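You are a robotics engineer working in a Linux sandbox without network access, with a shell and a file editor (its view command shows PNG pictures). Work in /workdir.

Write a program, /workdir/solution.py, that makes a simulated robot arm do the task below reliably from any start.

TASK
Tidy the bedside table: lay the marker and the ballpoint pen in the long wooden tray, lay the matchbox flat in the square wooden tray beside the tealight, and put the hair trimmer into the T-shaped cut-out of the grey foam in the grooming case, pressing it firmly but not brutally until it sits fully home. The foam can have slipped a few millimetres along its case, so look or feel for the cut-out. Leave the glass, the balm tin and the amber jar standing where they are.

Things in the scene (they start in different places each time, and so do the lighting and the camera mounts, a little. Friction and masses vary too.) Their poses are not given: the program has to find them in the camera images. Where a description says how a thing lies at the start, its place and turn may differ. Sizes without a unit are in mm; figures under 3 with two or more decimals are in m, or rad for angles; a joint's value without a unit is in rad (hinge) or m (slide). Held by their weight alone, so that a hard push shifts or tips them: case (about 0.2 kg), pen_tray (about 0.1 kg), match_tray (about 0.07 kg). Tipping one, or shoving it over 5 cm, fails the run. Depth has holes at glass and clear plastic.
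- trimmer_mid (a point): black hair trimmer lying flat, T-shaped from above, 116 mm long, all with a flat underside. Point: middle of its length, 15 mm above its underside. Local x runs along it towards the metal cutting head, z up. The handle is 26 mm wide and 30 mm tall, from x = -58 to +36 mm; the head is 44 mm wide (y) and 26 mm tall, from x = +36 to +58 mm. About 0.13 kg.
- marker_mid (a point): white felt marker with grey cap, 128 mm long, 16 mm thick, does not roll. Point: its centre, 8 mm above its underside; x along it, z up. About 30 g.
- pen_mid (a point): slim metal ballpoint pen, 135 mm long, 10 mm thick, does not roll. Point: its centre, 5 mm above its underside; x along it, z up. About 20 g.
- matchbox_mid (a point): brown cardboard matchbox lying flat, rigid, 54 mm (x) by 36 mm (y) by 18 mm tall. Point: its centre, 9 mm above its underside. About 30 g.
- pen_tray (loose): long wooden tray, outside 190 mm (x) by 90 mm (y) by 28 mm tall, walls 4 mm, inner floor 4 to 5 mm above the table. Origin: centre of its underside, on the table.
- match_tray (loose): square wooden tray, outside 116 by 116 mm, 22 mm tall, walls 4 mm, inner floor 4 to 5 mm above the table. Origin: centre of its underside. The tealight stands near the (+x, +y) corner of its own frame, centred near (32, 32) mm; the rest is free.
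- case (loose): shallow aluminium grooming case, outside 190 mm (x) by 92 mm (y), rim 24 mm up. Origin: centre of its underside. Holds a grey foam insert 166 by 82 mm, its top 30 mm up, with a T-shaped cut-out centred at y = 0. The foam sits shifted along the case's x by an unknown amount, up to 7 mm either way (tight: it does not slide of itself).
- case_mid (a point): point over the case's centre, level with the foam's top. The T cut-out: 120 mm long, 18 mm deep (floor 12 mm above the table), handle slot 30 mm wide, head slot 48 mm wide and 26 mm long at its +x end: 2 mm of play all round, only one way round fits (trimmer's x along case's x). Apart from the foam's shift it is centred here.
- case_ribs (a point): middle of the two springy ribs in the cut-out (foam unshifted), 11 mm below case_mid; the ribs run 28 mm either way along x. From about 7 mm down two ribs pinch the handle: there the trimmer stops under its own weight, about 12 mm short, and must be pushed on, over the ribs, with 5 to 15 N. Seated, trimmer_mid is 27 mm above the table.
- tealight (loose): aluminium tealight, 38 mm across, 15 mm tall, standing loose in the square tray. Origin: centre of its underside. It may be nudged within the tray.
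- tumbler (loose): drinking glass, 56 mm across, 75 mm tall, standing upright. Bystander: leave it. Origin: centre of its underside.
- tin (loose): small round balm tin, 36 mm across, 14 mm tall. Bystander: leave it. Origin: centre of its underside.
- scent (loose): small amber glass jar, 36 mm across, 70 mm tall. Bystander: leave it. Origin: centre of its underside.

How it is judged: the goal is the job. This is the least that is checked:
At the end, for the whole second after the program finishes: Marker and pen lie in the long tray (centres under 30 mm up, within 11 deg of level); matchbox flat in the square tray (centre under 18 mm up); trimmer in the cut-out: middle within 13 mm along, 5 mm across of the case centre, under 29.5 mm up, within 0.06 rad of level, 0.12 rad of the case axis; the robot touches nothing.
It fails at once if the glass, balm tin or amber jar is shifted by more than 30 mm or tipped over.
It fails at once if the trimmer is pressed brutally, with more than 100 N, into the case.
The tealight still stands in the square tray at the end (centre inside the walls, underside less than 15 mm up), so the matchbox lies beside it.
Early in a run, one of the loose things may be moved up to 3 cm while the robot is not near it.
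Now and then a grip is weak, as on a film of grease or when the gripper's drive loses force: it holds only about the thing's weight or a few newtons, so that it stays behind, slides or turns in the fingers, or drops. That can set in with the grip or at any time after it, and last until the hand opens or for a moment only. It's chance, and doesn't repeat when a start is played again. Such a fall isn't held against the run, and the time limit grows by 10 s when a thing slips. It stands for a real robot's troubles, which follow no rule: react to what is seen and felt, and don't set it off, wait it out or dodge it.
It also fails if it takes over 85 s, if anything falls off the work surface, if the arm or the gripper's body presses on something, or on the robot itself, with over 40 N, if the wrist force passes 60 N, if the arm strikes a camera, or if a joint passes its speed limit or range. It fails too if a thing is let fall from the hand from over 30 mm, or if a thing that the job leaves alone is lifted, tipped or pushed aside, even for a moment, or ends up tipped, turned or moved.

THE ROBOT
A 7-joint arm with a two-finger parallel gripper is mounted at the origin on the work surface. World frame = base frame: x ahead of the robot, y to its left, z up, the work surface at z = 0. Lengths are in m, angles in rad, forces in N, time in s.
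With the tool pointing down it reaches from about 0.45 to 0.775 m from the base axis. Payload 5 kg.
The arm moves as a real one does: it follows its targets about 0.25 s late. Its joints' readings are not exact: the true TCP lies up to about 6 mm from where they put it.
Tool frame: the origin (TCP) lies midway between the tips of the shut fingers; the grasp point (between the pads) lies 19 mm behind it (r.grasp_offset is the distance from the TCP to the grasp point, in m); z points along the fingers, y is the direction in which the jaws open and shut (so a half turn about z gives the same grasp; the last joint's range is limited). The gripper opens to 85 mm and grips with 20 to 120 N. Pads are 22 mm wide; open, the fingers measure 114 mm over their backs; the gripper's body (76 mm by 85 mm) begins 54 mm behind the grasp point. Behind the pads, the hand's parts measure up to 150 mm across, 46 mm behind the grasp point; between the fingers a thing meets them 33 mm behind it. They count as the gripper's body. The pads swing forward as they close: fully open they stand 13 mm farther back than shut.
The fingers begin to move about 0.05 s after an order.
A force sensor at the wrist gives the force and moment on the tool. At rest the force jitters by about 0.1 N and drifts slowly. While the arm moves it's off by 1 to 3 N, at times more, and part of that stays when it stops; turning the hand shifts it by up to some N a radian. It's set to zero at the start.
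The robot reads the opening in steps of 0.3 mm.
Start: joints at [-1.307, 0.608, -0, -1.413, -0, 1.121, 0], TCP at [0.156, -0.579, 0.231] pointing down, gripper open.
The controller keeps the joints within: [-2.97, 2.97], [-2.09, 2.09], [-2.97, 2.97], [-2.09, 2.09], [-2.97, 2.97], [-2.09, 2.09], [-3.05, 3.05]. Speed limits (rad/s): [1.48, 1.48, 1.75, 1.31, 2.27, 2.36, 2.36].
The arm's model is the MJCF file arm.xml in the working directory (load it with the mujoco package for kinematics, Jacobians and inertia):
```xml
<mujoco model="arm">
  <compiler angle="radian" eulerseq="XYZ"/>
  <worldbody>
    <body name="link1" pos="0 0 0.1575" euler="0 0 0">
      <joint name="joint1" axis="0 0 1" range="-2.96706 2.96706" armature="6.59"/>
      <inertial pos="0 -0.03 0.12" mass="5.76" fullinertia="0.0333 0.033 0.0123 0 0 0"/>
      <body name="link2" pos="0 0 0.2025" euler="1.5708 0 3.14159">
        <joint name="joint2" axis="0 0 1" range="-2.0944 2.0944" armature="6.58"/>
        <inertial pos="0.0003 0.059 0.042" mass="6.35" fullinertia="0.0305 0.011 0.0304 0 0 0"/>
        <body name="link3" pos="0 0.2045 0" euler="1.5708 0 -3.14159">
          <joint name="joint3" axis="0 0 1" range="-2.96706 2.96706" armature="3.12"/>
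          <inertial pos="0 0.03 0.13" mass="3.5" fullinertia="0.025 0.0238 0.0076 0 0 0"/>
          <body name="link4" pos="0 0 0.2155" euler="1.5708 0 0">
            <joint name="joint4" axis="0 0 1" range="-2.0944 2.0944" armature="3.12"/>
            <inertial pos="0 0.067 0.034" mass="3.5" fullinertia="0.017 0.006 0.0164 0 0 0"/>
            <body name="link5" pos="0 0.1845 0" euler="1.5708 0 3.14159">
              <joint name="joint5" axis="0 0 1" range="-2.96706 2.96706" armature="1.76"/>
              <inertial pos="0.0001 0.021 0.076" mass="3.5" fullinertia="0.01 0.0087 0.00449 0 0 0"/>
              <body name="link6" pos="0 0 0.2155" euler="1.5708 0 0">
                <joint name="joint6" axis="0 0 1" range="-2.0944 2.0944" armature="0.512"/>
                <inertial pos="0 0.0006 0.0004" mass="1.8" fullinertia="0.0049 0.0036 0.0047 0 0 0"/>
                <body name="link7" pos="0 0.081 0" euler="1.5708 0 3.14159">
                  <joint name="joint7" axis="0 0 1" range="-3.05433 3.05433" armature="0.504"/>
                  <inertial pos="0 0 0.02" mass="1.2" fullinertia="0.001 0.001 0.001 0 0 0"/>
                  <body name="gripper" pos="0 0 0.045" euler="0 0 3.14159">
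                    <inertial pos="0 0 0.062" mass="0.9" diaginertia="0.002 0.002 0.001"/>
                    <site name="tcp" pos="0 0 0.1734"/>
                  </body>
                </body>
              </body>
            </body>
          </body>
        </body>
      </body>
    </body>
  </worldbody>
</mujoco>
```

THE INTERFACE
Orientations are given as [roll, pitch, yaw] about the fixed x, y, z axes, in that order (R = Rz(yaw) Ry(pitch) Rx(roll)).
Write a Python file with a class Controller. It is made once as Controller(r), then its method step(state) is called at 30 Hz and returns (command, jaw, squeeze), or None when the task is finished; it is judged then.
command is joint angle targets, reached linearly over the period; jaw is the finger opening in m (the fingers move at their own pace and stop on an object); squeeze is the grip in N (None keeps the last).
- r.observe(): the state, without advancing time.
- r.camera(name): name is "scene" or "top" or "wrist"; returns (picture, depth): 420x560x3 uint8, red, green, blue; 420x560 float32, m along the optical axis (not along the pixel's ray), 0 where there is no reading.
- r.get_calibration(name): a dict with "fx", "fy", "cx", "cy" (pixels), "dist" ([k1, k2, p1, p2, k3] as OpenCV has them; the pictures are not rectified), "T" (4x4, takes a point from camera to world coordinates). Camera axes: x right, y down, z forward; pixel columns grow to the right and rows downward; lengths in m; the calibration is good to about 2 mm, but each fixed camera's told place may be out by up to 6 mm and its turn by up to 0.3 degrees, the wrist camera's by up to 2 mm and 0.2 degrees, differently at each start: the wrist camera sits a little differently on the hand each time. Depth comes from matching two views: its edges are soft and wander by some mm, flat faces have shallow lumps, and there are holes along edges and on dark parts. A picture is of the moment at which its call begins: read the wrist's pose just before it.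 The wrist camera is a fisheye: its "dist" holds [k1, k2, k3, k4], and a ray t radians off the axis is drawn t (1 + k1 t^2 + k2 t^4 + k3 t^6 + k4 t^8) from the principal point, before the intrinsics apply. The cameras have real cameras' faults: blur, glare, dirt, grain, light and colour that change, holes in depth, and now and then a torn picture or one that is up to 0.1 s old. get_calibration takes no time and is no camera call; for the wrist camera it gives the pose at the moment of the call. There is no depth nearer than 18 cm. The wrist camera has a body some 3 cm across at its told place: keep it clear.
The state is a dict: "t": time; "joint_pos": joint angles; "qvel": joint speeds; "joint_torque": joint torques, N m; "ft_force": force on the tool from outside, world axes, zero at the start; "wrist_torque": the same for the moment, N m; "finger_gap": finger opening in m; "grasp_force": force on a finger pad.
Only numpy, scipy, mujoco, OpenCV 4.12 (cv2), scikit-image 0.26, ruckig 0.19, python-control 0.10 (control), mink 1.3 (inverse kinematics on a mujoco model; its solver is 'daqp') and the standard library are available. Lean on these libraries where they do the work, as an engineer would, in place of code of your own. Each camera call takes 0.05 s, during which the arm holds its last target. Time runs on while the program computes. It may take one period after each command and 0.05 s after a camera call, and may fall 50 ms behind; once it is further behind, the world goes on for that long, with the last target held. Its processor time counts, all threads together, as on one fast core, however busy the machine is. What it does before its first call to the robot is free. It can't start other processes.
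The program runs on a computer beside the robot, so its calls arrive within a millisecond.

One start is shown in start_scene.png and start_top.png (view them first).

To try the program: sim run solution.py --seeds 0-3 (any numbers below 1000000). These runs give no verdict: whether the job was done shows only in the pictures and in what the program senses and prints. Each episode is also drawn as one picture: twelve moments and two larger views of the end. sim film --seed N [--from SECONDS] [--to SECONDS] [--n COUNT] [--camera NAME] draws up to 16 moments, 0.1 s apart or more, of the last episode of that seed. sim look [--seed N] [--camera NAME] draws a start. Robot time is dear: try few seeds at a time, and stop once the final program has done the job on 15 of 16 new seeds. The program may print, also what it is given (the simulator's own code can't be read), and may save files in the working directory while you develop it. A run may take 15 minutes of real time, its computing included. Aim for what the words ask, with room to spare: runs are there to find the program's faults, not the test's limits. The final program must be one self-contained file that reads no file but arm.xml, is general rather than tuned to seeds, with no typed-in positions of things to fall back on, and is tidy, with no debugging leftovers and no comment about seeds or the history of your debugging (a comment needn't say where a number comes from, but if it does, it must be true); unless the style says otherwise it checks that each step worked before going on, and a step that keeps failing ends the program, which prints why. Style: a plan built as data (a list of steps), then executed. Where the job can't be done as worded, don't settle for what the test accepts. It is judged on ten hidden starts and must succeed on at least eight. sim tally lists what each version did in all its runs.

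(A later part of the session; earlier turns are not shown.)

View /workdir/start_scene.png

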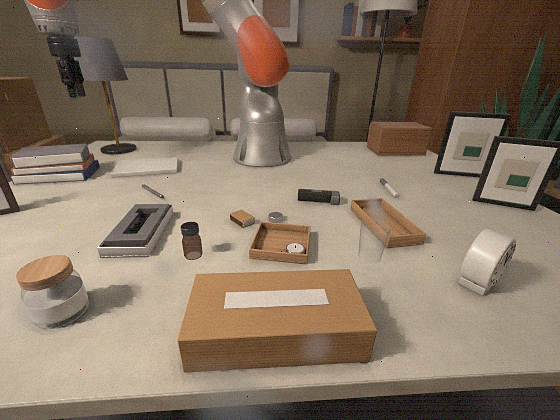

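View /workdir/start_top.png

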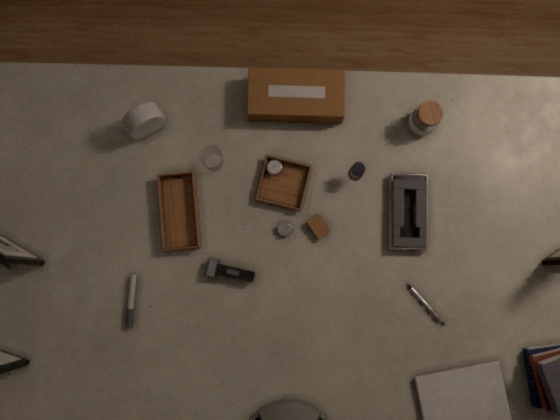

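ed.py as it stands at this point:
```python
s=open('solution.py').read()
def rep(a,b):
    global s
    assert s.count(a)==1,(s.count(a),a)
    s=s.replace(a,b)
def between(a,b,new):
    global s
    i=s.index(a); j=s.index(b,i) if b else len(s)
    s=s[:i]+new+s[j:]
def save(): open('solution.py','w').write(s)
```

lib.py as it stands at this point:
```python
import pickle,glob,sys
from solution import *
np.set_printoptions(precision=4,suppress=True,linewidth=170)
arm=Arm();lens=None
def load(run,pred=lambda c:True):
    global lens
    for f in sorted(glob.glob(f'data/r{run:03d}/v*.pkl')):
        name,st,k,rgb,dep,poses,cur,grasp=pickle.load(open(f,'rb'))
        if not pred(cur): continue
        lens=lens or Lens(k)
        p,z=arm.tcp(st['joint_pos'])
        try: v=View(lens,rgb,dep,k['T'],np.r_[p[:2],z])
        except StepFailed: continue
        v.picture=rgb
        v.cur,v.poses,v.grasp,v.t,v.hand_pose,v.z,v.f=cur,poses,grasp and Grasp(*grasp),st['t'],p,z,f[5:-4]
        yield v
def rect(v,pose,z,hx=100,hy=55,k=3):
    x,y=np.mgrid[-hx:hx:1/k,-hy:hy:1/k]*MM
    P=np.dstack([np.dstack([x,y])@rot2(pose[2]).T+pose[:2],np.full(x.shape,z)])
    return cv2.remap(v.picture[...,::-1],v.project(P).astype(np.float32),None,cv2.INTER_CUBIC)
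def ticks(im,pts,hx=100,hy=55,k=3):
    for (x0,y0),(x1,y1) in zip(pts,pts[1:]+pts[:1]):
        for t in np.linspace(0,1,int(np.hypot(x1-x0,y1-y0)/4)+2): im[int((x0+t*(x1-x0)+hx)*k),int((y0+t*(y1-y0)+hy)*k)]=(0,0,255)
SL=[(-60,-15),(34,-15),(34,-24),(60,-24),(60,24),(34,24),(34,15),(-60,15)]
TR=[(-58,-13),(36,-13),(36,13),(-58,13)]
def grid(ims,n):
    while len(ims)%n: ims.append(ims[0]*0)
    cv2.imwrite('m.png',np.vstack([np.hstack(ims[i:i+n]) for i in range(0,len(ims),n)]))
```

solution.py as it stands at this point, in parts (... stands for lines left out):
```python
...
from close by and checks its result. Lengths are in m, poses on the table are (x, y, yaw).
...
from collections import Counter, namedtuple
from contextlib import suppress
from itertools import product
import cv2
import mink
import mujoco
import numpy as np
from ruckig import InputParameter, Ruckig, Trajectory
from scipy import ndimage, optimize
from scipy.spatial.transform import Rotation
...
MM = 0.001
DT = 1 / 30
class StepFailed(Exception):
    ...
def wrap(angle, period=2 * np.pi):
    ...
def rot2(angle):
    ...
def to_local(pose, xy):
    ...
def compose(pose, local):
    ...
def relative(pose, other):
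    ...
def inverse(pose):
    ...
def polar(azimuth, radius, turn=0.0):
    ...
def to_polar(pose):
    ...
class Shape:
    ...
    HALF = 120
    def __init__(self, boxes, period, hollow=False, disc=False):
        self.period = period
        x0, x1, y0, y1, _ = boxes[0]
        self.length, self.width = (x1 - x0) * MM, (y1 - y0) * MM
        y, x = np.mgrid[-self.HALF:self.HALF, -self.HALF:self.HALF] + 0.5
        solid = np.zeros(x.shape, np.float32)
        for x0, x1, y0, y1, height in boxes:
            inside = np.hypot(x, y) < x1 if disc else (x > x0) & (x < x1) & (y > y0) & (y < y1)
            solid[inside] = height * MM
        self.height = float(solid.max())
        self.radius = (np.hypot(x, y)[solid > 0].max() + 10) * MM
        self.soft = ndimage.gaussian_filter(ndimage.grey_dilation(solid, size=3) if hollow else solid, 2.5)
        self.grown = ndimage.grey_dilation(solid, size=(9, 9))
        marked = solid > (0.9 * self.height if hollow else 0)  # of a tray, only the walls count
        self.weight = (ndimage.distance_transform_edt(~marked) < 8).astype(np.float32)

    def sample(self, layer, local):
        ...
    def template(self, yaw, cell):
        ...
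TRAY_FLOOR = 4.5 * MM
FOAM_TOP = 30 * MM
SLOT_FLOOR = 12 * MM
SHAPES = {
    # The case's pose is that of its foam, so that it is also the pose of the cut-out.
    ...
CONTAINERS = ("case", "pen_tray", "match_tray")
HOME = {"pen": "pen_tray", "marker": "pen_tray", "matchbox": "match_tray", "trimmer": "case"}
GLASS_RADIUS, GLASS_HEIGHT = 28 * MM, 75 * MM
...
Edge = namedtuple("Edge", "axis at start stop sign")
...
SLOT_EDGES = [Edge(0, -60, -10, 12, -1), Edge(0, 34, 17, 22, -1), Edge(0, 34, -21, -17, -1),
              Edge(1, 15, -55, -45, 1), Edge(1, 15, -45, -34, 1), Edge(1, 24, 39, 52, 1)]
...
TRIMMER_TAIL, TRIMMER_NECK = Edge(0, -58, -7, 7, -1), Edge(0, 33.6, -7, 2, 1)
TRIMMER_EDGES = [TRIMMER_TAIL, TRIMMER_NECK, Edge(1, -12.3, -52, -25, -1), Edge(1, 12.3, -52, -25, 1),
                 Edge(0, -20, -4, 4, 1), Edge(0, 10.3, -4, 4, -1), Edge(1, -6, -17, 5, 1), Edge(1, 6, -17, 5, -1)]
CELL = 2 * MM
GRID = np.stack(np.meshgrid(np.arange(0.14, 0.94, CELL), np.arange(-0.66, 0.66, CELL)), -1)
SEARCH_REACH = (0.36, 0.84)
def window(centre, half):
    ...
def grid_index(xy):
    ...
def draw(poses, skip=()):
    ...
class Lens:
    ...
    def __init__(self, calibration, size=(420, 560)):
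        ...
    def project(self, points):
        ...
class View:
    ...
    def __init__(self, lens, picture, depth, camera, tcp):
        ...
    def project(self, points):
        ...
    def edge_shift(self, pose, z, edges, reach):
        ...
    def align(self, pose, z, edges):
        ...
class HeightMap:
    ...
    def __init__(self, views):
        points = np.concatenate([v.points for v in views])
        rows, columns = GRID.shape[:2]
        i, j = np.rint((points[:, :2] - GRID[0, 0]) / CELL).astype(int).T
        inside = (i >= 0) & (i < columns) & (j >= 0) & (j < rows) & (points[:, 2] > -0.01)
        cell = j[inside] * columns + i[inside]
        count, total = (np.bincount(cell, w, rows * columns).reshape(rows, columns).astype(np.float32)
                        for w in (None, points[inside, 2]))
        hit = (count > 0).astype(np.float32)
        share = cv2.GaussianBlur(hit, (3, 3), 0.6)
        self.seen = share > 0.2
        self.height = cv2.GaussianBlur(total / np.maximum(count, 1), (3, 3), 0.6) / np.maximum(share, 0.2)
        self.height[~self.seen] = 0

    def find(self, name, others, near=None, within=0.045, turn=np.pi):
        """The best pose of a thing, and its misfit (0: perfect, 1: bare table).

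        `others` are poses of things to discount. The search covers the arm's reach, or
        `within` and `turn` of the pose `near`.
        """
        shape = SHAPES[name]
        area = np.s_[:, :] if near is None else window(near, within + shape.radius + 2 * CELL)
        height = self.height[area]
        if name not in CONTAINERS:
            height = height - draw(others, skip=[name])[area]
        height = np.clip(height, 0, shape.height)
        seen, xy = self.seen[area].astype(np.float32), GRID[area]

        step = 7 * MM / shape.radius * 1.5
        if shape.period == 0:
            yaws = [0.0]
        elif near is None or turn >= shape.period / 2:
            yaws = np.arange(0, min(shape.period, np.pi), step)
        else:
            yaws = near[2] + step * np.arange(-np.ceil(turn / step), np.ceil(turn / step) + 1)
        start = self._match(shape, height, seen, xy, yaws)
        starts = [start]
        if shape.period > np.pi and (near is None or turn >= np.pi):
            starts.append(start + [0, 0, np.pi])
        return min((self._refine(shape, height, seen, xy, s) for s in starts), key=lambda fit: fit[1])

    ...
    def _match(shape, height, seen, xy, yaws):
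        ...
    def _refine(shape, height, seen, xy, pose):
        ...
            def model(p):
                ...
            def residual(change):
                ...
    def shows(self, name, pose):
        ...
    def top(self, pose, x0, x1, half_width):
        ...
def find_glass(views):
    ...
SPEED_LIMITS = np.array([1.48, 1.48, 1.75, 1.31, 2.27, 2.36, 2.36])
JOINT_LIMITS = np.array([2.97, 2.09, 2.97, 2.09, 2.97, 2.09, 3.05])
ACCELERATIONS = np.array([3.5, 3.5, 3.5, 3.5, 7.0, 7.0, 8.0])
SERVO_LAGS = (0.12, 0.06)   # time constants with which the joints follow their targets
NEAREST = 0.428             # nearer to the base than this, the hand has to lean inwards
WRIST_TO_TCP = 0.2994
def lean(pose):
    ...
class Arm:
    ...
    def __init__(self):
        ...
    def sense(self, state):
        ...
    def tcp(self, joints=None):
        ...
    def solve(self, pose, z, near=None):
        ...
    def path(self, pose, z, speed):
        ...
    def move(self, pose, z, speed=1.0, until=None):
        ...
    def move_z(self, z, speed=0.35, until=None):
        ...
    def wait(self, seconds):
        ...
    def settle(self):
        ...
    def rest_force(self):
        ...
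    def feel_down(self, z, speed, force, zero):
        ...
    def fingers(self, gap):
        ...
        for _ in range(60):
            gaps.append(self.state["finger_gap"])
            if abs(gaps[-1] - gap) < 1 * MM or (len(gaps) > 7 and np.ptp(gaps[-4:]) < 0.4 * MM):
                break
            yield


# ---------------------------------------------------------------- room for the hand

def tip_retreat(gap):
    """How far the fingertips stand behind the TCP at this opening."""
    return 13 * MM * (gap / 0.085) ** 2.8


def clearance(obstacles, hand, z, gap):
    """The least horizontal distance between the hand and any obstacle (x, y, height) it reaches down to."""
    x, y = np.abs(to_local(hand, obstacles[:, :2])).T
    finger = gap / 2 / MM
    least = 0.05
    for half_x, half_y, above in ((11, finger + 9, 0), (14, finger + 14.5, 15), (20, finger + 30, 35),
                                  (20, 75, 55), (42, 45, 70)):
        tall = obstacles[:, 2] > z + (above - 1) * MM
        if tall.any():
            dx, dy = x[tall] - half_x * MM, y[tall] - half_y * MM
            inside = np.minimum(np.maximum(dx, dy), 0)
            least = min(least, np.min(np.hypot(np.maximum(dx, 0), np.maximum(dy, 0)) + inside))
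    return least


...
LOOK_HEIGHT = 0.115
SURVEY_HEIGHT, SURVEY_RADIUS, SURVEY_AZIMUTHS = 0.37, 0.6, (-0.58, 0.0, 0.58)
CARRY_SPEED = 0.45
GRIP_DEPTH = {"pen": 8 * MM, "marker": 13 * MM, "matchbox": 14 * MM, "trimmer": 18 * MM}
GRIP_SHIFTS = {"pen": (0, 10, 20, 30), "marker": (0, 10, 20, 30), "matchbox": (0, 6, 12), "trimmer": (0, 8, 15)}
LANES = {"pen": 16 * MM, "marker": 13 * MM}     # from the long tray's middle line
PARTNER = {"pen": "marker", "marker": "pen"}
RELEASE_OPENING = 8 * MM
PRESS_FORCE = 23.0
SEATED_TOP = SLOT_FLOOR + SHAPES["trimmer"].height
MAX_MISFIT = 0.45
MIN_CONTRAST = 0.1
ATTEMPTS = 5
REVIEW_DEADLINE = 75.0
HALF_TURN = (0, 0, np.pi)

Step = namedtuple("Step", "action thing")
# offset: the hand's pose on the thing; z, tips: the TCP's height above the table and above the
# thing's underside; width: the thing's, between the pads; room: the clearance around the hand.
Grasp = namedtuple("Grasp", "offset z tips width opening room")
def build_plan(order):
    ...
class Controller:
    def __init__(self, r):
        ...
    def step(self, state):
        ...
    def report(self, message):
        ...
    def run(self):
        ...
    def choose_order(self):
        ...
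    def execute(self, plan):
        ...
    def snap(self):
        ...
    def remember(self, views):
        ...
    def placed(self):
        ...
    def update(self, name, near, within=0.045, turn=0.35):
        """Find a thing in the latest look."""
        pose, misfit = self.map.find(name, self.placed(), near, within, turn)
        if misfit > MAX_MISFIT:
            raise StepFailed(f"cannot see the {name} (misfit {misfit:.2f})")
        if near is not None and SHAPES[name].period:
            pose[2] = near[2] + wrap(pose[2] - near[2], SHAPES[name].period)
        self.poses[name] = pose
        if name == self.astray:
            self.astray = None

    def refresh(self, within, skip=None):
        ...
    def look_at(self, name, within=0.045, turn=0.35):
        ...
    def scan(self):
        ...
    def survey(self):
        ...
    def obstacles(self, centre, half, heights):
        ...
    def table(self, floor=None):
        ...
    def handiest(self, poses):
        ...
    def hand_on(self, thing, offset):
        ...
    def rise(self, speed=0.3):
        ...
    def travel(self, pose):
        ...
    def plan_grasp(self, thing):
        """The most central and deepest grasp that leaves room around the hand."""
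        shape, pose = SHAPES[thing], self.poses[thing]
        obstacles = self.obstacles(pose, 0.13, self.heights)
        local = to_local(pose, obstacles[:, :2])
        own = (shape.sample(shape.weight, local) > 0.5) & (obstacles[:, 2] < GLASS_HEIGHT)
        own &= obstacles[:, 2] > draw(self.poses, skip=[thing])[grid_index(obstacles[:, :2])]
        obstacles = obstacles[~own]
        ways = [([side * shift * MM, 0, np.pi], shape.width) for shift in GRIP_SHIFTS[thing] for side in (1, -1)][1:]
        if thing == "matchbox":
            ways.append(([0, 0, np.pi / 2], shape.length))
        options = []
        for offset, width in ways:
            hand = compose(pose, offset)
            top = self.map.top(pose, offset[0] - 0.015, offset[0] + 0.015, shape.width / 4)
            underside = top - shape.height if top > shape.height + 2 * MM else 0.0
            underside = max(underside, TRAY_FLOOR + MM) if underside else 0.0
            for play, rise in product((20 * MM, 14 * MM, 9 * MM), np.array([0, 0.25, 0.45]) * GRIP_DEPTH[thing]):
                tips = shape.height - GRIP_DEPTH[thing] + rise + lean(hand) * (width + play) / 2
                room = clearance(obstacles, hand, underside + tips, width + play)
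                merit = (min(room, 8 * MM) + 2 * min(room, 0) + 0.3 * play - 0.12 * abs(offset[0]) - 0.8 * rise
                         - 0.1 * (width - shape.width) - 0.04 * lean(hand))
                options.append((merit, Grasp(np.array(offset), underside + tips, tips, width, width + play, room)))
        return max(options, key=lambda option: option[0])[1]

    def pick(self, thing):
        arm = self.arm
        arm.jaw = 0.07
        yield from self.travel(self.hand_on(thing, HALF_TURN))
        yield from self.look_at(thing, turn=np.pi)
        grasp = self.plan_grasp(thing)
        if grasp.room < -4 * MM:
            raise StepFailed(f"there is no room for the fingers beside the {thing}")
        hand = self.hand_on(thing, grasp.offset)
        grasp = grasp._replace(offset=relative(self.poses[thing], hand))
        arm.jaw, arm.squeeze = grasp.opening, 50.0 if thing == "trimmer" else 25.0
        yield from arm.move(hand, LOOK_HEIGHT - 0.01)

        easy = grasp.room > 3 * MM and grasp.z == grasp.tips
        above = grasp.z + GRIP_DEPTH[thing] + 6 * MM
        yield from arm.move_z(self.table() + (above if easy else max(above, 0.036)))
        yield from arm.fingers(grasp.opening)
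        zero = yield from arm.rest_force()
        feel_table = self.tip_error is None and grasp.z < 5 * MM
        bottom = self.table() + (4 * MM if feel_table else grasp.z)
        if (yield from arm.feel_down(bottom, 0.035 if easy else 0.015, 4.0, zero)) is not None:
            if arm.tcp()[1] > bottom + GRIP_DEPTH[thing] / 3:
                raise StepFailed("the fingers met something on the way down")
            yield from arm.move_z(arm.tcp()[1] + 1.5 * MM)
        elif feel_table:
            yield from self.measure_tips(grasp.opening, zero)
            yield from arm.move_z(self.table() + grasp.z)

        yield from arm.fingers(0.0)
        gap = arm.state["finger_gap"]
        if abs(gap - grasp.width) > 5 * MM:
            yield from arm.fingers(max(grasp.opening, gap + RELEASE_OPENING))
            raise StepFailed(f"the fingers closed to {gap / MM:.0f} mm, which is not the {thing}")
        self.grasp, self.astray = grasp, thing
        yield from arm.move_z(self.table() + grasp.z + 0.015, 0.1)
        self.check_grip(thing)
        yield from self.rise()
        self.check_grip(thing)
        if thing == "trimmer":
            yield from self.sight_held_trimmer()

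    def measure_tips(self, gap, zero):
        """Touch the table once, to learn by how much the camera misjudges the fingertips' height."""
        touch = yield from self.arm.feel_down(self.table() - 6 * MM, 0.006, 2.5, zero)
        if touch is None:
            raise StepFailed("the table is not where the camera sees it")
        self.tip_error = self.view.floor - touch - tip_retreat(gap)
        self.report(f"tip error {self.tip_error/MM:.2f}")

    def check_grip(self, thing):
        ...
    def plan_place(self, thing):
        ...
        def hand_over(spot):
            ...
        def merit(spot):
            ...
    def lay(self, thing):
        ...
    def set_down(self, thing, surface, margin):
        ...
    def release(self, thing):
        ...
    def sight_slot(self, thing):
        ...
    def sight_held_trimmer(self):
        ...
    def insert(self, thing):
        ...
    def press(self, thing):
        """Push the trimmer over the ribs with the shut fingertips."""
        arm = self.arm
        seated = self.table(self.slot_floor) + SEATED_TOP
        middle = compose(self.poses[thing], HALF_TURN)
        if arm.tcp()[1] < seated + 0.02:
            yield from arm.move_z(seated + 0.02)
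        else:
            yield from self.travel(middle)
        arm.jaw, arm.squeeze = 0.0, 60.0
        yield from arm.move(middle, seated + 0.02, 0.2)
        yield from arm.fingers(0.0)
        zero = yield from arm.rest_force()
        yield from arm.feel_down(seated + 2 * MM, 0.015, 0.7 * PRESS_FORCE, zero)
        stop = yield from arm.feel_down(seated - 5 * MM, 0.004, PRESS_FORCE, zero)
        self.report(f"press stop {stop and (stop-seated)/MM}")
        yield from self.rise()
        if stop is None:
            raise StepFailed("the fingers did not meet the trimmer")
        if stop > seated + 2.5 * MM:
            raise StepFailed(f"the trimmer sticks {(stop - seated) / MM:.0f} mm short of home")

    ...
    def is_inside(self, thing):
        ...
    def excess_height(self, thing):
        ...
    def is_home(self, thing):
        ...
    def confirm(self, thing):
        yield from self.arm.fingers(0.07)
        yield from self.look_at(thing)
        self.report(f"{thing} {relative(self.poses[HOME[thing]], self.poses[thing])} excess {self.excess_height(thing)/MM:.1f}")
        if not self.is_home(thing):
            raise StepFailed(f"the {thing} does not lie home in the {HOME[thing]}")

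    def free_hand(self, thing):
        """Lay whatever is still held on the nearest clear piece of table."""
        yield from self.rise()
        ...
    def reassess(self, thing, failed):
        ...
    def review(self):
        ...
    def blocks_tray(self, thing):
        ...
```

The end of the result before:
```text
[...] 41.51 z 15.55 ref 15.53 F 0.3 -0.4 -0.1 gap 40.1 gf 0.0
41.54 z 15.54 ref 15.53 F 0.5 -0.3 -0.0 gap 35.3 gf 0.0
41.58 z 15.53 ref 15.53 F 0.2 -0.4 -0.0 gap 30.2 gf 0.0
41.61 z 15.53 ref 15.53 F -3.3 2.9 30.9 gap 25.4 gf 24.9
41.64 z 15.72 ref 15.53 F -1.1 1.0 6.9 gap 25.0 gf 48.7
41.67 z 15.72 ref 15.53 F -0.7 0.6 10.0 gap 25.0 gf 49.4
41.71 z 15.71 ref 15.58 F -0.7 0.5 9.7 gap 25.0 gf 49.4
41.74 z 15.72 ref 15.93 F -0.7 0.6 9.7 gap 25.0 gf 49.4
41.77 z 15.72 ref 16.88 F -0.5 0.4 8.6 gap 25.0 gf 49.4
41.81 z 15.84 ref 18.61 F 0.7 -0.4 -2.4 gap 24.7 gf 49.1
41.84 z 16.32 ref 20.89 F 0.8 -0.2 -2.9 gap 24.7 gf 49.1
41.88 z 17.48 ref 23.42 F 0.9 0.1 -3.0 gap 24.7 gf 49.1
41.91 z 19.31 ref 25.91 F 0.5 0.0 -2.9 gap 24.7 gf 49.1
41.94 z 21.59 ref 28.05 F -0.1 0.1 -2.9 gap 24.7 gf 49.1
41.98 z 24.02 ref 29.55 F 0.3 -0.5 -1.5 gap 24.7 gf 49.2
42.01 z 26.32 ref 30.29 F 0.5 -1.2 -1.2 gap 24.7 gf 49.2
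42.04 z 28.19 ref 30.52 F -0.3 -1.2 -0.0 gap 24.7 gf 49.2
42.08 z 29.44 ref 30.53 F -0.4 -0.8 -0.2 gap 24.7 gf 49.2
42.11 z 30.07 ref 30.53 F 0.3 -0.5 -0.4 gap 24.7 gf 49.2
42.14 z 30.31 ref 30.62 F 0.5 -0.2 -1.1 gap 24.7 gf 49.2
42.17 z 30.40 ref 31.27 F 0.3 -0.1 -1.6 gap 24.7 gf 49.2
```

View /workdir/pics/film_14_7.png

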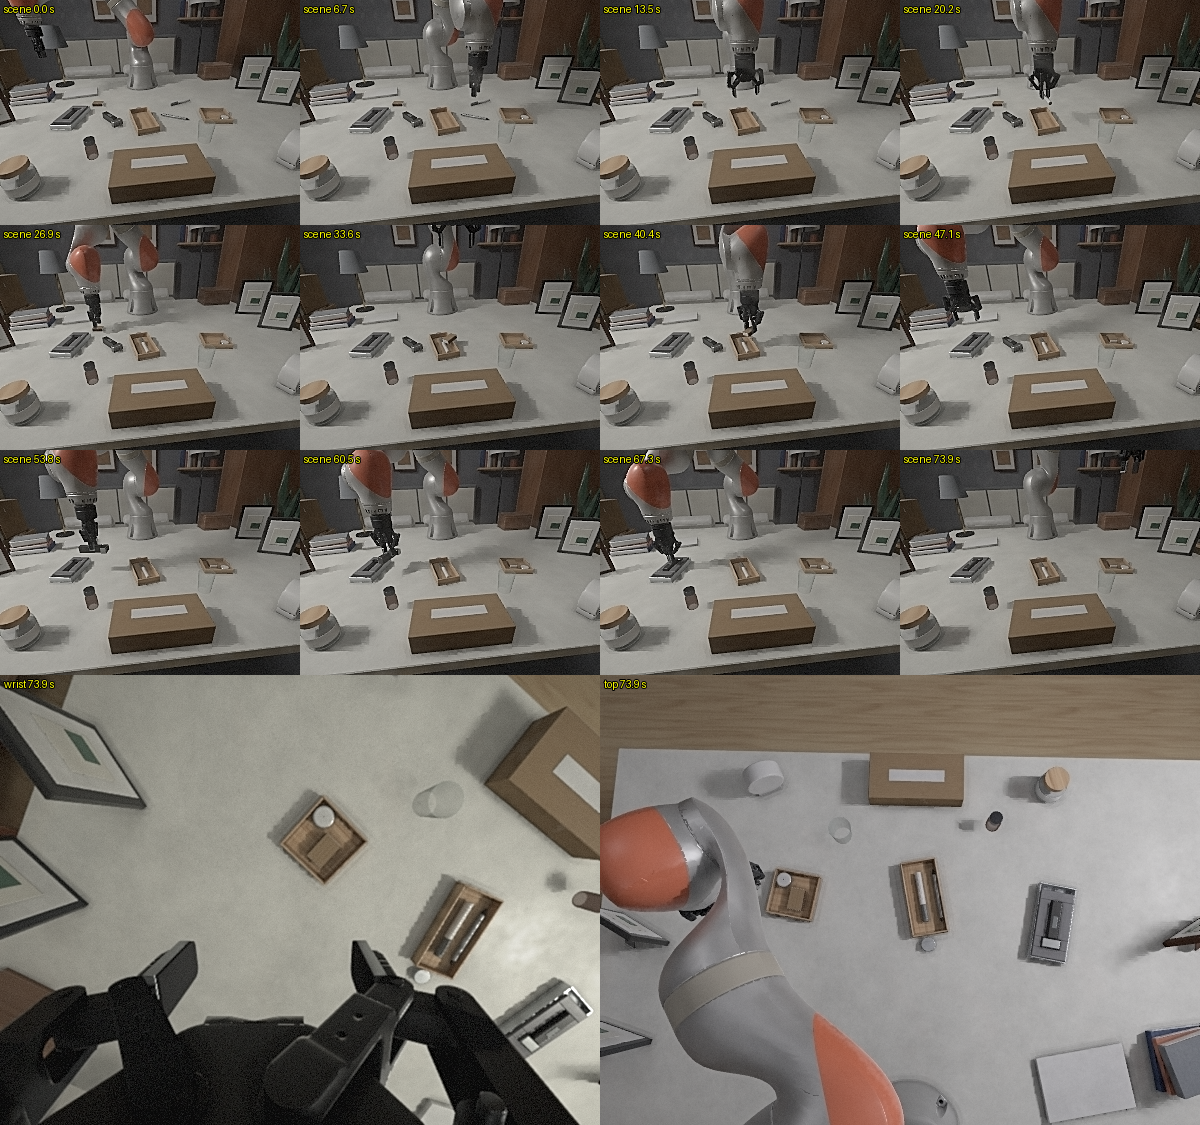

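```bash
cd /workdir; python - <<'E'
from ed import *
rep("self.table() - 6 * MM, 0.006, 2.5, zero)","self.table() - 6 * MM, 0.0035, 2.5, zero)")
rep("(4 * MM if feel_table else grasp.z)","(3.5 * MM if feel_table else grasp.z)")
rep('''        yield from arm.fingers(0.0)
        gap = arm''','''        yield from arm.grip(grasp.width)
        gap = arm''')
rep('''                break
            yield


# ---------------------------------------------------------------- room''','''                break
            yield

    def grip(self, width):
        """Close on a thing, slowly at the last, as the pads also swing forward and press it down."""
        yield from self.fingers(width + 4 * MM)
        for self.jaw in np.linspace(width + 3 * MM, width - 4 * MM, 7):
            yield
        yield from self.fingers(0.0)


# ---------------------------------------------------------------- room''')
rep("np.linspace(width + 3 * MM, width - 4 * MM, 7):\n","np.linspace(width + 3 * MM, width - 4 * MM, 7):\n            self.jaw = gap\n")
rep("for self.jaw in","for gap in")
rep("MAX_MISFIT = 0.45","MAX_MISFIT = 0.55")
rep("MIN_CONTRAST = 0.1\n","MIN_CONTRAST = 0.14\n")
rep('''        self.poses[name] = pose
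        if name == self.astray''','''        if near is not None and SHAPES[name].hollow:  # what lies in a tray goes along with it
            for other, place in self.placed().items():
                local = relative(near, place)
                if np.all(np.abs(local[:2]) < [SHAPES[name].length / 2, SHAPES[name].width / 2]):
                    self.poses[other] = compose(pose, local)
        self.poses[name] = pose
        if name == self.astray''')
rep("        self.period = period\n","        self.period, self.hollow = period, hollow\n")
save()
E
cat > t8.py <<'E'
from lib import *
for r in range(10):
    vs=list(load(r));o=[]
    sv=vs[:3];P=vs[3].poses
    for n,H in (('case',HeightMap(sv)),('case',HeightMap([[v for v in vs if 'sight' in v.cur][0]])),('trimmer',HeightMap(sv)),('trimmer',HeightMap([[v for v in vs if v.cur=='pick trimmer'][0]]))):
        o.append('/'.join(f"{H.find(n,P,P[n]+[0,0,f],.004,.01)[1]:.3f}" for f in (0,np.pi)))
    H=HeightMap(sv);print(r,o,find_glass(sv),[round(float(H.find(n,P,P[n])[1]),2) for n in P])
E
python t8.py
```

```text
0 ['0.029/0.046', '0.048/0.064', '0.013/0.122', '0.035/0.154'] [0.692 0.21 ] [0.03, 0.05, 0.05, 0.01, 0.02, 0.03, 0.01, 0.03, 0.05]
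1 ['0.023/0.039', '0.054/0.071', '0.024/0.122', '0.033/0.155'] [0.62 0.09] [0.02, 0.05, 0.08, 0.02, 0.03, 0.04, 0.07, 0.03, 0.06]
2 ['0.044/0.028', '0.070/0.054', '0.044/0.157', '0.038/0.157'] [0.74  0.174] [0.03, 0.1, 0.09, 0.04, 0.01, 0.03, 0.01, 0.05, 0.08]
3 ['0.038/0.055', '0.047/0.062', '0.039/0.132', '0.034/0.153'] [0.74 0.15] [0.04, 0.06, 0.08, 0.04, 0.05, 0.06, 0.04, 0.04, 0.06]
4 ['0.032/0.050', '0.048/0.064', '0.039/0.141', '0.042/0.156'] [0.764 0.222] [0.03, 0.11, 0.11, 0.04, 0.08, 0.03, 0.02, 0.04, 0.1]
5 ['0.028/0.044', '0.050/0.068', '0.044/0.157', '0.041/0.159'] [0.74  0.174] [0.03, 0.1, 0.09, 0.04, 0.01, 0.03, 0.01, 0.05, 0.08]
6 ['0.023/0.039', '0.053/0.070', '0.024/0.122', '0.035/0.155'] [0.62 0.09] [0.02, 0.05, 0.08, 0.02, 0.03, 0.04, 0.07, 0.03, 0.06]
7 ['0.032/0.050', '0.050/0.067', '0.061/0.127', '0.033/0.151'] [0.764 0.192] [0.03, 0.07, 0.08, 0.06, 0.01, 0.04, 0.01, 0.02, 0.07]
8 ['0.029/0.045', '0.044/0.061', '0.023/0.123', '0.036/0.151'] [0.728 0.24 ] [0.03, 0.06, 0.09, 0.02, 0.04, 0.04, 0.01, 0.04, 0.29]
9 ['0.041/0.058', '0.044/0.061', '0.019/0.116', '0.035/0.154'] [0.728 0.186] [0.04, 0.09, 0.08, 0.02, 0.06, 0.02, 0.15, 0.02, 0.04]
```

```bash
cd /workdir; python - <<'E'
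import re
from ed import *
import ed
ed.s=re.sub(r'        self\.report\(f"(tip error|slot |held |insert touch|press stop|\{thing\} \{relative).*\n','',ed.s)
rep('''does not lie home in the {HOME[thing]}")
''','''does not lie home in the {HOME[thing]}")
        x, y, _ = relative(self.poses[HOME[thing]], self.poses[thing]) / MM
        self.report(f"the {thing} lies in the {HOME[thing]} at ({x:.0f}, {y:.0f}) mm, "
                    f"{self.excess_height(thing) / MM:+.1f} mm from its resting height")
''')
rep('''        rows, columns = GRID.shape[:2]
        i, j = np.rint((points[:, :2] - GRID[0, 0]) / CELL).astype(int).T
        inside = (i >= 0) & (i < columns) & (j >= 0) & (j < rows) & (points[:, 2] > -0.01)
''','''        rows, columns = GRID.shape[:2]
        j, i = grid_index(points[:, :2])
        inside = (i > 0) & (i < columns - 1) & (j > 0) & (j < rows - 1) & (points[:, 2] > -0.01)
''')
rep('''            underside = top - shape.height if top > shape.height + 2 * MM else 0.0
            underside = max(underside, TRAY_FLOOR + MM) if underside else 0.0
''','''            underside = max(top - shape.height, TRAY_FLOOR + MM) if top > shape.height + 2 * MM else 0.0
''')
rep("step = 7 * MM / shape.radius * 1.5","step = 10 * MM / shape.radius")
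rep('''    for half_x, half_y, above in (''','''    # Boxes around fingertips, fingers, knuckles and body: half sizes and height above the TCP, in mm.
    for half_x, half_y, above in (''')
rep('''        self.soft = ndimage''','''        # soft: blurred like the camera's depth; grown: a little too large; weight: where a fit looks.
        self.soft = ndimage''')
save()
E
python -m pyflakes solution.py 2>/dev/null; awk 'length>120' solution.py; sed -n '/^class Controller/,$p' solution.py; wc -l solution.py
```

```bash
cd /workdir; sim run solution.py --seeds 100-103
```

```text
class Controller:
    def __init__(self, r):
        self.r = r
        self.arm = Arm()
        self.lens = Lens(r.get_calibration("wrist"))
        self.poses = {}                 # where each thing was last seen
        self.glass = None
        self.heights = np.full(GRID.shape[:2], np.nan, np.float32)  # the last height seen in each cell
        self.view = self.map = None     # the latest look
        self.astray = None              # the thing that is held or lost, and so not at its pose
        self.slot = None                # the cut-out's pose
        self.slot_floor = None          # the view's floor at the case
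        self.tip_error = None           # how much higher the fingertips are than the camera says
        self.grasp = None               # while a thing is held
        self.program = self.run()

    def step(self, state):
        self.arm.sense(state)
        if next(self.program, "finished") == "finished":
            return None
        return self.arm.command, self.arm.jaw, self.arm.squeeze

    def report(self, message):
        print(f"[{self.arm.state['t']:5.1f} s] {message}")

    # ------------------------------------------------------------ executing the plan

    def run(self):
        try:
            yield from self.survey()
            mishaps = yield from self.execute(build_plan(self.choose_order()))
            if mishaps and self.arm.state["t"] < REVIEW_DEADLINE:
                yield from self.execute(build_plan((yield from self.review())))
            self.report("done: everything is put away")
        except StepFailed as failure:
            self.report(f"giving up: {failure}")

    def choose_order(self):
        """Things hemmed in by others go last."""
        return sorted(HOME, key=lambda thing: self.plan_grasp(thing).room < 4 * MM)

    def execute(self, plan):
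        """Carry out the steps, going back as far as needed after a failure. Returns the failures."""
        failures = Counter()
        index = 0
        while index < len(plan):
            action, thing = plan[index]
            try:
                yield from getattr(self, action)(thing)
                index += 1
            except StepFailed as failure:
                self.report(f"{action} {thing} failed: {failure}")
                failures[thing] += 1
                yield from self.free_hand(thing)
                if failures[thing] >= ATTEMPTS:
                    raise StepFailed(f"{action} {thing} keeps failing: {failure}")
                index = plan.index(Step((yield from self.reassess(thing, action)), thing))
        return failures

    # ------------------------------------------------------------ looking

    def snap(self):
        for attempt in range(3):
            pose, z = self.arm.tcp(self.r.observe()["joint_pos"])
            camera = self.r.get_calibration("wrist")["T"]
            try:
                return View(self.lens, *self.r.camera("wrist"), camera, np.r_[pose[:2], z])
            except StepFailed:
                if attempt == 2:
                    raise

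    def remember(self, views):
        self.view, self.map = views[-1], HeightMap(views)
        self.heights[self.map.seen] = self.map.height[self.map.seen]
        glass = find_glass(views)
        if glass is not None and (self.glass is None or np.linalg.norm(glass - self.glass) < 0.05):
            self.glass = glass

    def placed(self):
        return {name: pose for name, pose in self.poses.items() if name != self.astray}

    def update(self, name, near, within=0.045, turn=0.35):
        """Find a thing in the latest look."""
        pose, misfit = self.map.find(name, self.placed(), near, within, turn)
        if misfit > MAX_MISFIT:
            raise StepFailed(f"cannot see the {name} (misfit {misfit:.2f})")
        if near is not None and SHAPES[name].period:
            pose[2] = near[2] + wrap(pose[2] - near[2], SHAPES[name].period)
        if near is not None and SHAPES[name].hollow:  # what lies in a tray goes along with it
            for other, place in self.placed().items():
                local = relative(near, place)
                if np.all(np.abs(local[:2]) < [SHAPES[name].length / 2, SHAPES[name].width / 2]):
                    self.poses[other] = compose(pose, local)
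        self.poses[name] = pose
        if name == self.astray:
            self.astray = None

    def refresh(self, within, skip=None):
        """Follow the things in sight near the hand, as any of them may have been moved."""
        here = self.arm.tcp()[0]
        for name, pose in self.placed().items():
            if name != skip and np.linalg.norm(pose[:2] - here[:2]) < within and self.map.shows(name, pose):
                with suppress(StepFailed):
                    self.update(name, pose, 0.035, 0.2)

    def look_at(self, name, within=0.045, turn=0.35):
        """Find a thing under the hand. Containers come first, as other things are seen against them."""
        yield from self.arm.settle()
        for attempt in range(2):
            self.remember([self.snap()])
            try:
                if name not in CONTAINERS:
                    self.refresh(0.2, skip=name)
                self.update(name, self.poses[name], within, turn)
                if name in CONTAINERS:
                    self.refresh(0.2, skip=name)
                return
            except StepFailed:
                if attempt:
                    raise

    def scan(self):
        """Map the whole table from above."""
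        self.arm.jaw = 0.085
        side = -1 if to_polar(self.arm.tcp()[0])[0] > 0 else 1
        views = []
        for azimuth in SURVEY_AZIMUTHS[::side]:
            yield from self.arm.move(polar(azimuth, SURVEY_RADIUS), SURVEY_HEIGHT)
            yield from self.arm.settle()
            views.append(self.snap())
        self.remember(views)

    def survey(self):
        for attempt in range(2):
            yield from self.scan()
            self.poses = {}
            try:
                for name in SHAPES:
                    self.update(name, self.poses["match_tray"] if name == "tealight" else None)
                return
            except StepFailed:
                if attempt:
                    raise

    def obstacles(self, centre, half, heights):
        """Points (x, y, height) of all that stands around a place."""
        area = window(centre, half)
        raised = heights[area] > 3.5 * MM
        points = np.c_[GRID[area][raised], heights[area][raised]]
        if self.glass is not None:
            rim = [polar(a, GLASS_RADIUS + 5 * MM)[:2] + self.glass for a in np.linspace(0, 2 * np.pi, 32)]
            points = np.vstack([points, np.c_[rim, np.full(len(rim), GLASS_HEIGHT)]])
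        return points

    # ------------------------------------------------------------ moving

    def table(self, floor=None):
        """The arm's height reading with shut fingertips on the table under the latest look."""
        return (self.view.floor if floor is None else floor) - (self.tip_error or 0)

    def handiest(self, poses):
        """Of equivalent poses of the hand, the one that asks least of the wrist."""
        return min(poses, key=lambda p: abs(to_polar(p)[2] + self.arm.joints[6]) + 1.2 * abs(to_polar(p)[2]))

    def hand_on(self, thing, offset):
        """The hand's pose for a grasp. The trimmer is always held with its tail towards the camera."""
        hand = compose(self.poses[thing], offset)
        return hand if thing == "trimmer" else self.handiest([hand, compose(hand, HALF_TURN)])

    def rise(self, speed=0.3):
        if self.arm.tcp()[1] < LOOK_HEIGHT - 5 * MM:
            yield from self.arm.move_z(LOOK_HEIGHT, speed)

    def travel(self, pose):
        """Go to looking height over a place."""
        yield from self.rise()
        azimuth, radius, turn = to_polar(pose)
        over = polar(azimuth, np.clip(radius, NEAREST, 0.79), turn)
        yield from self.arm.move(over, LOOK_HEIGHT, CARRY_SPEED if self.grasp else 1.0)

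    # ------------------------------------------------------------ picking

    def plan_grasp(self, thing):
        """The most central and deepest grasp that leaves room around the hand."""
        shape, pose = SHAPES[thing], self.poses[thing]
        obstacles = self.obstacles(pose, 0.13, self.heights)
        local = to_local(pose, obstacles[:, :2])
        own = (shape.sample(shape.weight, local) > 0.5) & (obstacles[:, 2] < GLASS_HEIGHT)
        own &= obstacles[:, 2] > draw(self.poses, skip=[thing])[grid_index(obstacles[:, :2])]
        obstacles = obstacles[~own]
        ways = [([side * shift * MM, 0, np.pi], shape.width) for shift in GRIP_SHIFTS[thing] for side in (1, -1)][1:]
        if thing == "matchbox":
            ways.append(([0, 0, np.pi / 2], shape.length))
        options = []
        for offset, width in ways:
            hand = compose(pose, offset)
            top = self.map.top(pose, offset[0] - 0.015, offset[0] + 0.015, shape.width / 4)
            underside = max(top - shape.height, TRAY_FLOOR + MM) if top > shape.height + 2 * MM else 0.0
            for play, rise in product((20 * MM, 14 * MM, 9 * MM), np.array([0, 0.25, 0.45]) * GRIP_DEPTH[thing]):
                tips = shape.height - GRIP_DEPTH[thing] + rise + lean(hand) * (width + play) / 2
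                room = clearance(obstacles, hand, underside + tips, width + play)
                merit = (min(room, 8 * MM) + 2 * min(room, 0) + 0.3 * play - 0.12 * abs(offset[0]) - 0.8 * rise
                         - 0.1 * (width - shape.width) - 0.04 * lean(hand))
                options.append((merit, Grasp(np.array(offset), underside + tips, tips, width, width + play, room)))
        return max(options, key=lambda option: option[0])[1]

    def pick(self, thing):
        arm = self.arm
        arm.jaw = 0.07
        yield from self.travel(self.hand_on(thing, HALF_TURN))
        yield from self.look_at(thing, turn=np.pi)
        grasp = self.plan_grasp(thing)
        if grasp.room < -4 * MM:
            raise StepFailed(f"there is no room for the fingers beside the {thing}")
        hand = self.hand_on(thing, grasp.offset)
        grasp = grasp._replace(offset=relative(self.poses[thing], hand))
        arm.jaw, arm.squeeze = grasp.opening, 50.0 if thing == "trimmer" else 25.0
        yield from arm.move(hand, LOOK_HEIGHT - 0.01)

        easy = grasp.room > 3 * MM and grasp.z == grasp.tips
        above = grasp.z + GRIP_DEPTH[thing] + 6 * MM
        yield from arm.move_z(self.table() + (above if easy else max(above, 0.036)))
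        yield from arm.fingers(grasp.opening)
        zero = yield from arm.rest_force()
        feel_table = self.tip_error is None and grasp.z < 5 * MM
        bottom = self.table() + (3.5 * MM if feel_table else grasp.z)
        if (yield from arm.feel_down(bottom, 0.035 if easy else 0.015, 4.0, zero)) is not None:
            if arm.tcp()[1] > bottom + GRIP_DEPTH[thing] / 3:
                raise StepFailed("the fingers met something on the way down")
            yield from arm.move_z(arm.tcp()[1] + 1.5 * MM)
        elif feel_table:
            yield from self.measure_tips(grasp.opening, zero)
            yield from arm.move_z(self.table() + grasp.z)

        yield from arm.grip(grasp.width)
        gap = arm.state["finger_gap"]
        if abs(gap - grasp.width) > 5 * MM:
            yield from arm.fingers(max(grasp.opening, gap + RELEASE_OPENING))
            raise StepFailed(f"the fingers closed to {gap / MM:.0f} mm, which is not the {thing}")
        self.grasp, self.astray = grasp, thing
        yield from arm.move_z(self.table() + grasp.z + 0.015, 0.1)
        self.check_grip(thing)
        yield from self.rise()
        self.check_grip(thing)
        if thing == "trimmer":
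            yield from self.sight_held_trimmer()

    def measure_tips(self, gap, zero):
        """Touch the table once, to learn by how much the camera misjudges the fingertips' height."""
        touch = yield from self.arm.feel_down(self.table() - 6 * MM, 0.0035, 2.5, zero)
        if touch is None:
            raise StepFailed("the table is not where the camera sees it")
        self.tip_error = self.view.floor - touch - tip_retreat(gap)

    def check_grip(self, thing):
        if self.arm.state["finger_gap"] < self.grasp.width - 4.5 * MM:
            self.grasp = None
            raise StepFailed(f"the {thing} has slipped out of the fingers")

    # ------------------------------------------------------------ laying down

    def plan_place(self, thing):
        """The hand's pose over the tray that leaves most room around the thing and the fingers."""
        tray, shape, grasp = self.poses[HOME[thing]], SHAPES[thing], self.grasp
        if thing not in LANES:
            steps = np.arange(-20, 21, 4) * MM
            spots = list(product(steps, steps, (0, np.pi / 2)))
        elif self.is_inside(PARTNER[thing]):
            spots = [(0, y * MM, 0) for y in range(-18, 19)]
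        else:
            spots = [(0, side * LANES[thing], 0) for side in (-1, 1)]
        heights = np.fmax(draw(self.poses, skip=[thing]), self.heights * (self.heights > 0.05))
        obstacles = self.obstacles(tray, 0.12, heights - TRAY_FLOOR)[::3]

        def hand_over(spot):
            return self.handiest([compose(compose(spot, turn), grasp.offset) for turn in ((0, 0, 0), HALF_TURN)])

        def merit(spot):
            x, y = np.abs(to_local(spot, obstacles[:, :2])).T
            body = np.min(np.maximum(x - shape.length / 2, y - shape.width / 2))
            hand = hand_over(spot)
            fingers = clearance(obstacles, hand, grasp.tips, grasp.width + RELEASE_OPENING)
            return min(body, fingers) + 0.2 * body - 2 * MM * abs(to_polar(hand)[2] + self.arm.joints[6])

        return hand_over(max((compose(tray, spot) for spot in spots), key=merit))

    def lay(self, thing):
        yield from self.travel(self.plan_place(thing))
        self.check_grip(thing)
        yield from self.look_at(HOME[thing])
        hand = self.plan_place(thing)
        yield from self.arm.move(hand, LOOK_HEIGHT - 0.01)
        yield from self.set_down(thing, self.table() + TRAY_FLOOR, 0.018)

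    def set_down(self, thing, surface, margin):
        """Lower the held thing on to a surface, feeling for it over the last `margin`, and let go."""
        arm = self.arm
        rest = surface + self.grasp.tips
        self.check_grip(thing)
        yield from arm.move_z(rest + margin, 0.2)
        zero = yield from arm.rest_force()
        self.check_grip(thing)
        touch = yield from arm.feel_down(rest + 1 * MM, 0.02, 4.0, zero)
        if touch is not None:
            yield from arm.move_z(touch + 1 * MM)
        yield from self.release(thing)
        yield from self.rise()

    def release(self, thing):
        grasp, self.grasp, self.astray = self.grasp, None, None
        self.poses[thing] = compose(self.arm.tcp()[0], inverse(grasp.offset))
        yield from self.arm.fingers(grasp.width + RELEASE_OPENING)
        yield from self.arm.wait(0.1)

    # ------------------------------------------------------------ the trimmer

    def sight_slot(self, thing):
        """Find the cut-out by its edges, from the hand's pose for putting the trimmer in."""
        self.arm.jaw = 0.085
        for _ in range(3):
            expected = self.poses["case"]
            yield from self.travel(compose(expected, HALF_TURN))
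            yield from self.look_at("case", turn=np.pi)
            change = relative(expected, self.poses["case"])
            if np.linalg.norm(change[:2]) < 8 * MM and abs(change[2]) < 0.06:
                break
        fits = [view.align(self.poses["case"], FOAM_TOP, SLOT_EDGES) for view in (self.view, self.snap(), self.snap())]
        if np.median([contrast for _, contrast in fits]) < MIN_CONTRAST:
            raise StepFailed("the cut-out's edges cannot be made out")
        self.slot = np.median([pose for pose, _ in fits], axis=0)
        self.slot_floor = self.view.floor

    def sight_held_trimmer(self):
        """The hand's pose on the trimmer as the camera sees it, so that the camera's own error cancels.

        The camera sees the handle at a slant: if it has sunk or turned, it seems longer or shorter.
        """
        yield from self.arm.settle()
        sights = []
        for _ in range(3):
            view = self.snap()
            hand, z = self.arm.tcp(self.r.observe()["joint_pos"])
            top = z - self.table(view.floor) - self.grasp.tips + SHAPES["trimmer"].height
            pose, contrast = view.align(compose(hand, inverse(self.grasp.offset)), top, TRIMMER_EDGES)
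            tail, _ = view.edge_shift(pose, top, [TRIMMER_TAIL], 2 * MM)
            neck, _ = view.edge_shift(pose, top, [TRIMMER_NECK], 5 * MM)
            sights.append([*relative(compose(pose, [tail, 0, 0]), hand)[:2], neck - tail, contrast])
        x, y, stretch, contrast = np.median(sights, axis=0)
        self.check_grip("trimmer")
        if contrast < MIN_CONTRAST or abs(stretch) > 2.5 * MM:
            raise StepFailed("the trimmer has shifted in the fingers")
        return np.array([x, y, self.grasp.offset[2]])

    def insert(self, thing):
        """Lower the trimmer into the cut-out until it rests on the ribs, and let go."""
        arm = self.arm
        yield from self.travel(compose(self.slot, self.grasp.offset))
        self.check_grip(thing)
        hand = compose(self.slot, (yield from self.sight_held_trimmer()))
        mouth = self.table(self.slot_floor) + FOAM_TOP + self.grasp.tips
        yield from arm.move(hand, mouth + 8 * MM, 0.2)
        zero = yield from arm.rest_force()
        self.check_grip(thing)
        depth = min(9 * MM, self.grasp.tips - 2 * MM)
        touch = yield from arm.feel_down(mouth - depth, 0.013, 4.0, zero)
        self.check_grip(thing)
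        if touch is not None and touch > mouth - 3.5 * MM:
            raise StepFailed("the trimmer does not enter the cut-out")
        yield from self.release(thing)

    def press(self, thing):
        """Push the trimmer over the ribs with the shut fingertips."""
        arm = self.arm
        seated = self.table(self.slot_floor) + SEATED_TOP
        middle = compose(self.poses[thing], HALF_TURN)
        if arm.tcp()[1] < seated + 0.02:
            yield from arm.move_z(seated + 0.02)
        else:
            yield from self.travel(middle)
        arm.jaw, arm.squeeze = 0.0, 60.0
        yield from arm.move(middle, seated + 0.02, 0.2)
        yield from arm.fingers(0.0)
        zero = yield from arm.rest_force()
        yield from arm.feel_down(seated + 2 * MM, 0.015, 0.7 * PRESS_FORCE, zero)
        stop = yield from arm.feel_down(seated - 5 * MM, 0.004, PRESS_FORCE, zero)
        yield from self.rise()
        if stop is None:
            raise StepFailed("the fingers did not meet the trimmer")
        if stop > seated + 2.5 * MM:
            raise StepFailed(f"the trimmer sticks {(stop - seated) / MM:.0f} mm short of home")

    # ------------------------------------------------------------ checking and recovering

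    def is_inside(self, thing):
        """Whether the thing, seen from above, is within its tray or over its cut-out."""
        x, y, yaw = relative(self.poses[HOME[thing]], self.poses[thing])
        if thing == "trimmer":
            return abs(x) < 5 * MM and abs(y) < 4 * MM and abs(yaw) < 0.08
        shape, tray = SHAPES[thing], SHAPES[HOME[thing]]
        extent = np.abs(rot2(yaw)) @ [shape.length, shape.width] / 2
        return bool(np.all(np.abs([x, y]) + extent < np.array([tray.length, tray.width]) / 2))

    def excess_height(self, thing):
        """By how much the thing's higher end stands above where it would be if it lay home."""
        shape, pose = SHAPES[thing], self.poses[thing]
        if thing == "trimmer":
            strips, top = ((-0.05, -0.025), (0.015, 0.03)), SEATED_TOP
        else:
            strips = np.array([(-0.4, -0.15), (0.15, 0.4)]) * shape.length
            top = TRAY_FLOOR + shape.height
        tops = [self.map.top(pose, x0, x1, shape.width / 4) for x0, x1 in strips]
        return np.fmax(*tops) - top

    def is_home(self, thing):
        return self.is_inside(thing) and self.excess_height(thing) < (2 if thing == "trimmer" else 4) * MM

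    def confirm(self, thing):
        yield from self.arm.fingers(0.07)
        yield from self.look_at(thing)
        if not self.is_home(thing):
            raise StepFailed(f"the {thing} does not lie home in the {HOME[thing]}")
        x, y, _ = relative(self.poses[HOME[thing]], self.poses[thing]) / MM
        self.report(f"the {thing} lies in the {HOME[thing]} at ({x:.0f}, {y:.0f}) mm, "
                    f"{self.excess_height(thing) / MM:+.1f} mm from its resting height")

    def free_hand(self, thing):
        """Lay whatever is still held on the nearest clear piece of table."""
        yield from self.rise()
        if self.grasp is None:
            return
        here = self.arm.tcp()[0]
        clear = self.heights < 5 * MM
        if self.glass is not None:
            clear &= np.linalg.norm(GRID - self.glass, axis=-1) > 2 * GLASS_RADIUS
        room = ndimage.distance_transform_edt(clear) * CELL
        reachable = np.abs(np.linalg.norm(GRID, axis=-1) - 0.58) < 0.12
        merit = np.minimum(room, 0.085) - 0.05 * np.linalg.norm(GRID - here[:2], axis=-1)
        azimuth, radius, _ = to_polar(np.r_[GRID[reachable][np.argmax(merit[reachable])], 0])
        yield from self.travel(polar(azimuth, radius, to_polar(here)[2]))
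        yield from self.arm.settle()
        self.view = self.snap()
        with suppress(StepFailed):
            yield from self.set_down(thing, self.table(), 0.035)
        yield from self.rise()

    def reassess(self, thing, failed):
        """Find the thing again, and return the action with which to go on."""
        yield from self.arm.fingers(0.085)
        self.poses[thing] = np.r_[self.arm.tcp()[0][:2], self.poses[thing][2]]
        self.astray = thing
        try:
            yield from self.look_at(thing, within=0.08, turn=np.pi)
        except StepFailed:
            yield from self.scan()
            self.refresh(np.inf)
            self.update(thing, None, turn=np.pi)
        if thing == "trimmer":
            on_ribs = self.is_inside(thing) and self.excess_height(thing) < 15 * MM
            return "press" if on_ribs and failed != "press" else "sight_slot"
        if self.is_home(thing) and not self.blocks_tray(thing):
            yield from self.travel(self.hand_on(thing, HALF_TURN))
            return "confirm"
        return "pick"

    def review(self):
        """The things that a mishap has put out of place again."""
        yield from self.scan()
        self.refresh(np.inf)
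        return [thing for thing in HOME if not (self.is_inside(thing) and self.excess_height(thing) < 6 * MM)]

    def blocks_tray(self, thing):
        """Whether a pen that has fallen into its tray leaves no lane for the other one."""
        if thing not in PARTNER or self.is_inside(PARTNER[thing]):
            return False
        _, y, yaw = relative(self.poses[HOME[thing]], self.poses[thing])
        return abs(y) - abs(np.sin(yaw)) * SHAPES[thing].length / 2 < 5 * MM
1030 solution.py
```

```text
seed 100: ran (65.27 s, 1.77 s of it while the program computed)
  peaks (forces smoothed over 0.04 s; joint_speed as a share of its limit): {'wrist_N': 26.89, 'joint_speed': 0.85}
  printed:
    [ 18.1 s] the pen lies in the pen_tray at (1, -15) mm, -0.2 mm from its resting height
    [ 28.2 s] the marker lies in the pen_tray at (1, 14) mm, +0.6 mm from its resting height
    [ 33.1 s] pick matchbox failed: the matchbox has slipped out of the fingers
    [ 43.8 s] the matchbox lies in the match_tray at (-11, 13) mm, -0.6 mm from its resting height
    [ 60.1 s] the trimmer lies in the case at (0, 0) mm, -0.1 mm from its resting height
    [ 63.8 s] done: everything is put away
seed 101: ran (55.13 s, 1.82 s of it while the program computed)
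  peaks (forces smoothed over 0.04 s; joint_speed as a share of its limit): {'wrist_N': 27.79, 'joint_speed': 0.85}
  printed:
    [ 17.6 s] the pen lies in the pen_tray at (-0, 18) mm, +0.0 mm from its resting height
    [ 28.0 s] the marker lies in the pen_tray at (-1, -11) mm, +0.7 mm from its resting height
    [ 37.4 s] the matchbox lies in the match_tray at (-15, -11) mm, -0.3 mm from its resting height
    [ 53.7 s] the trimmer lies in the case at (1, 0) mm, -0.0 mm from its resting height
    [ 53.7 s] done: everything is put away
seed 102: ran (53.63 s, 1.77 s of it while the program computed)
  peaks (forces smoothed over 0.04 s; joint_speed as a share of its limit): {'wrist_N': 28.5, 'joint_speed': 0.85}
  printed:
    [ 16.3 s] the pen lies in the pen_tray at (2, -14) mm, +0.1 mm from its resting height
    [ 26.7 s] the marker lies in the pen_tray at (1, 14) mm, +0.8 mm from its resting height
    [ 36.5 s] the matchbox lies in the match_tray at (-12, 13) mm, -0.3 mm from its resting height
    [ 52.3 s] the trimmer lies in the case at (-0, 0) mm, +0.2 mm from its resting height
    [ 52.3 s] done: everything is put away
seed 103: ran (73.46 s, 2.02 s of it while the program computed)
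  peaks (forces smoothed over 0.04 s; joint_speed as a share of its limit): {'wrist_N': 27.27, 'joint_speed': 0.85}
  printed:
    [ 17.0 s] the pen lies in the pen_tray at (1, -17) mm, -0.0 mm from its resting height
    [ 27.8 s] the marker lies in the pen_tray at (1, 11) mm, +0.5 mm from its resting height
    [ 37.1 s] the matchbox lies in the match_tray at (-12, -13) mm, -0.5 mm from its resting height
    [ 49.0 s] insert trimmer failed: the trimmer does not enter the cut-out
    [ 68.3 s] the trimmer lies in the case at (-0, 0) mm, -0.0 mm from its resting height
    [ 72.0 s] done: everything is put away
seed 100 drawn, picture: /workdir/pics/film_18_100.png
seed 101 drawn, picture: /workdir/pics/film_18_101.png
seed 102 drawn, picture: /workdir/pics/film_18_102.png
seed 103 drawn, picture: /workdir/pics/film_18_103.png
4 run
```

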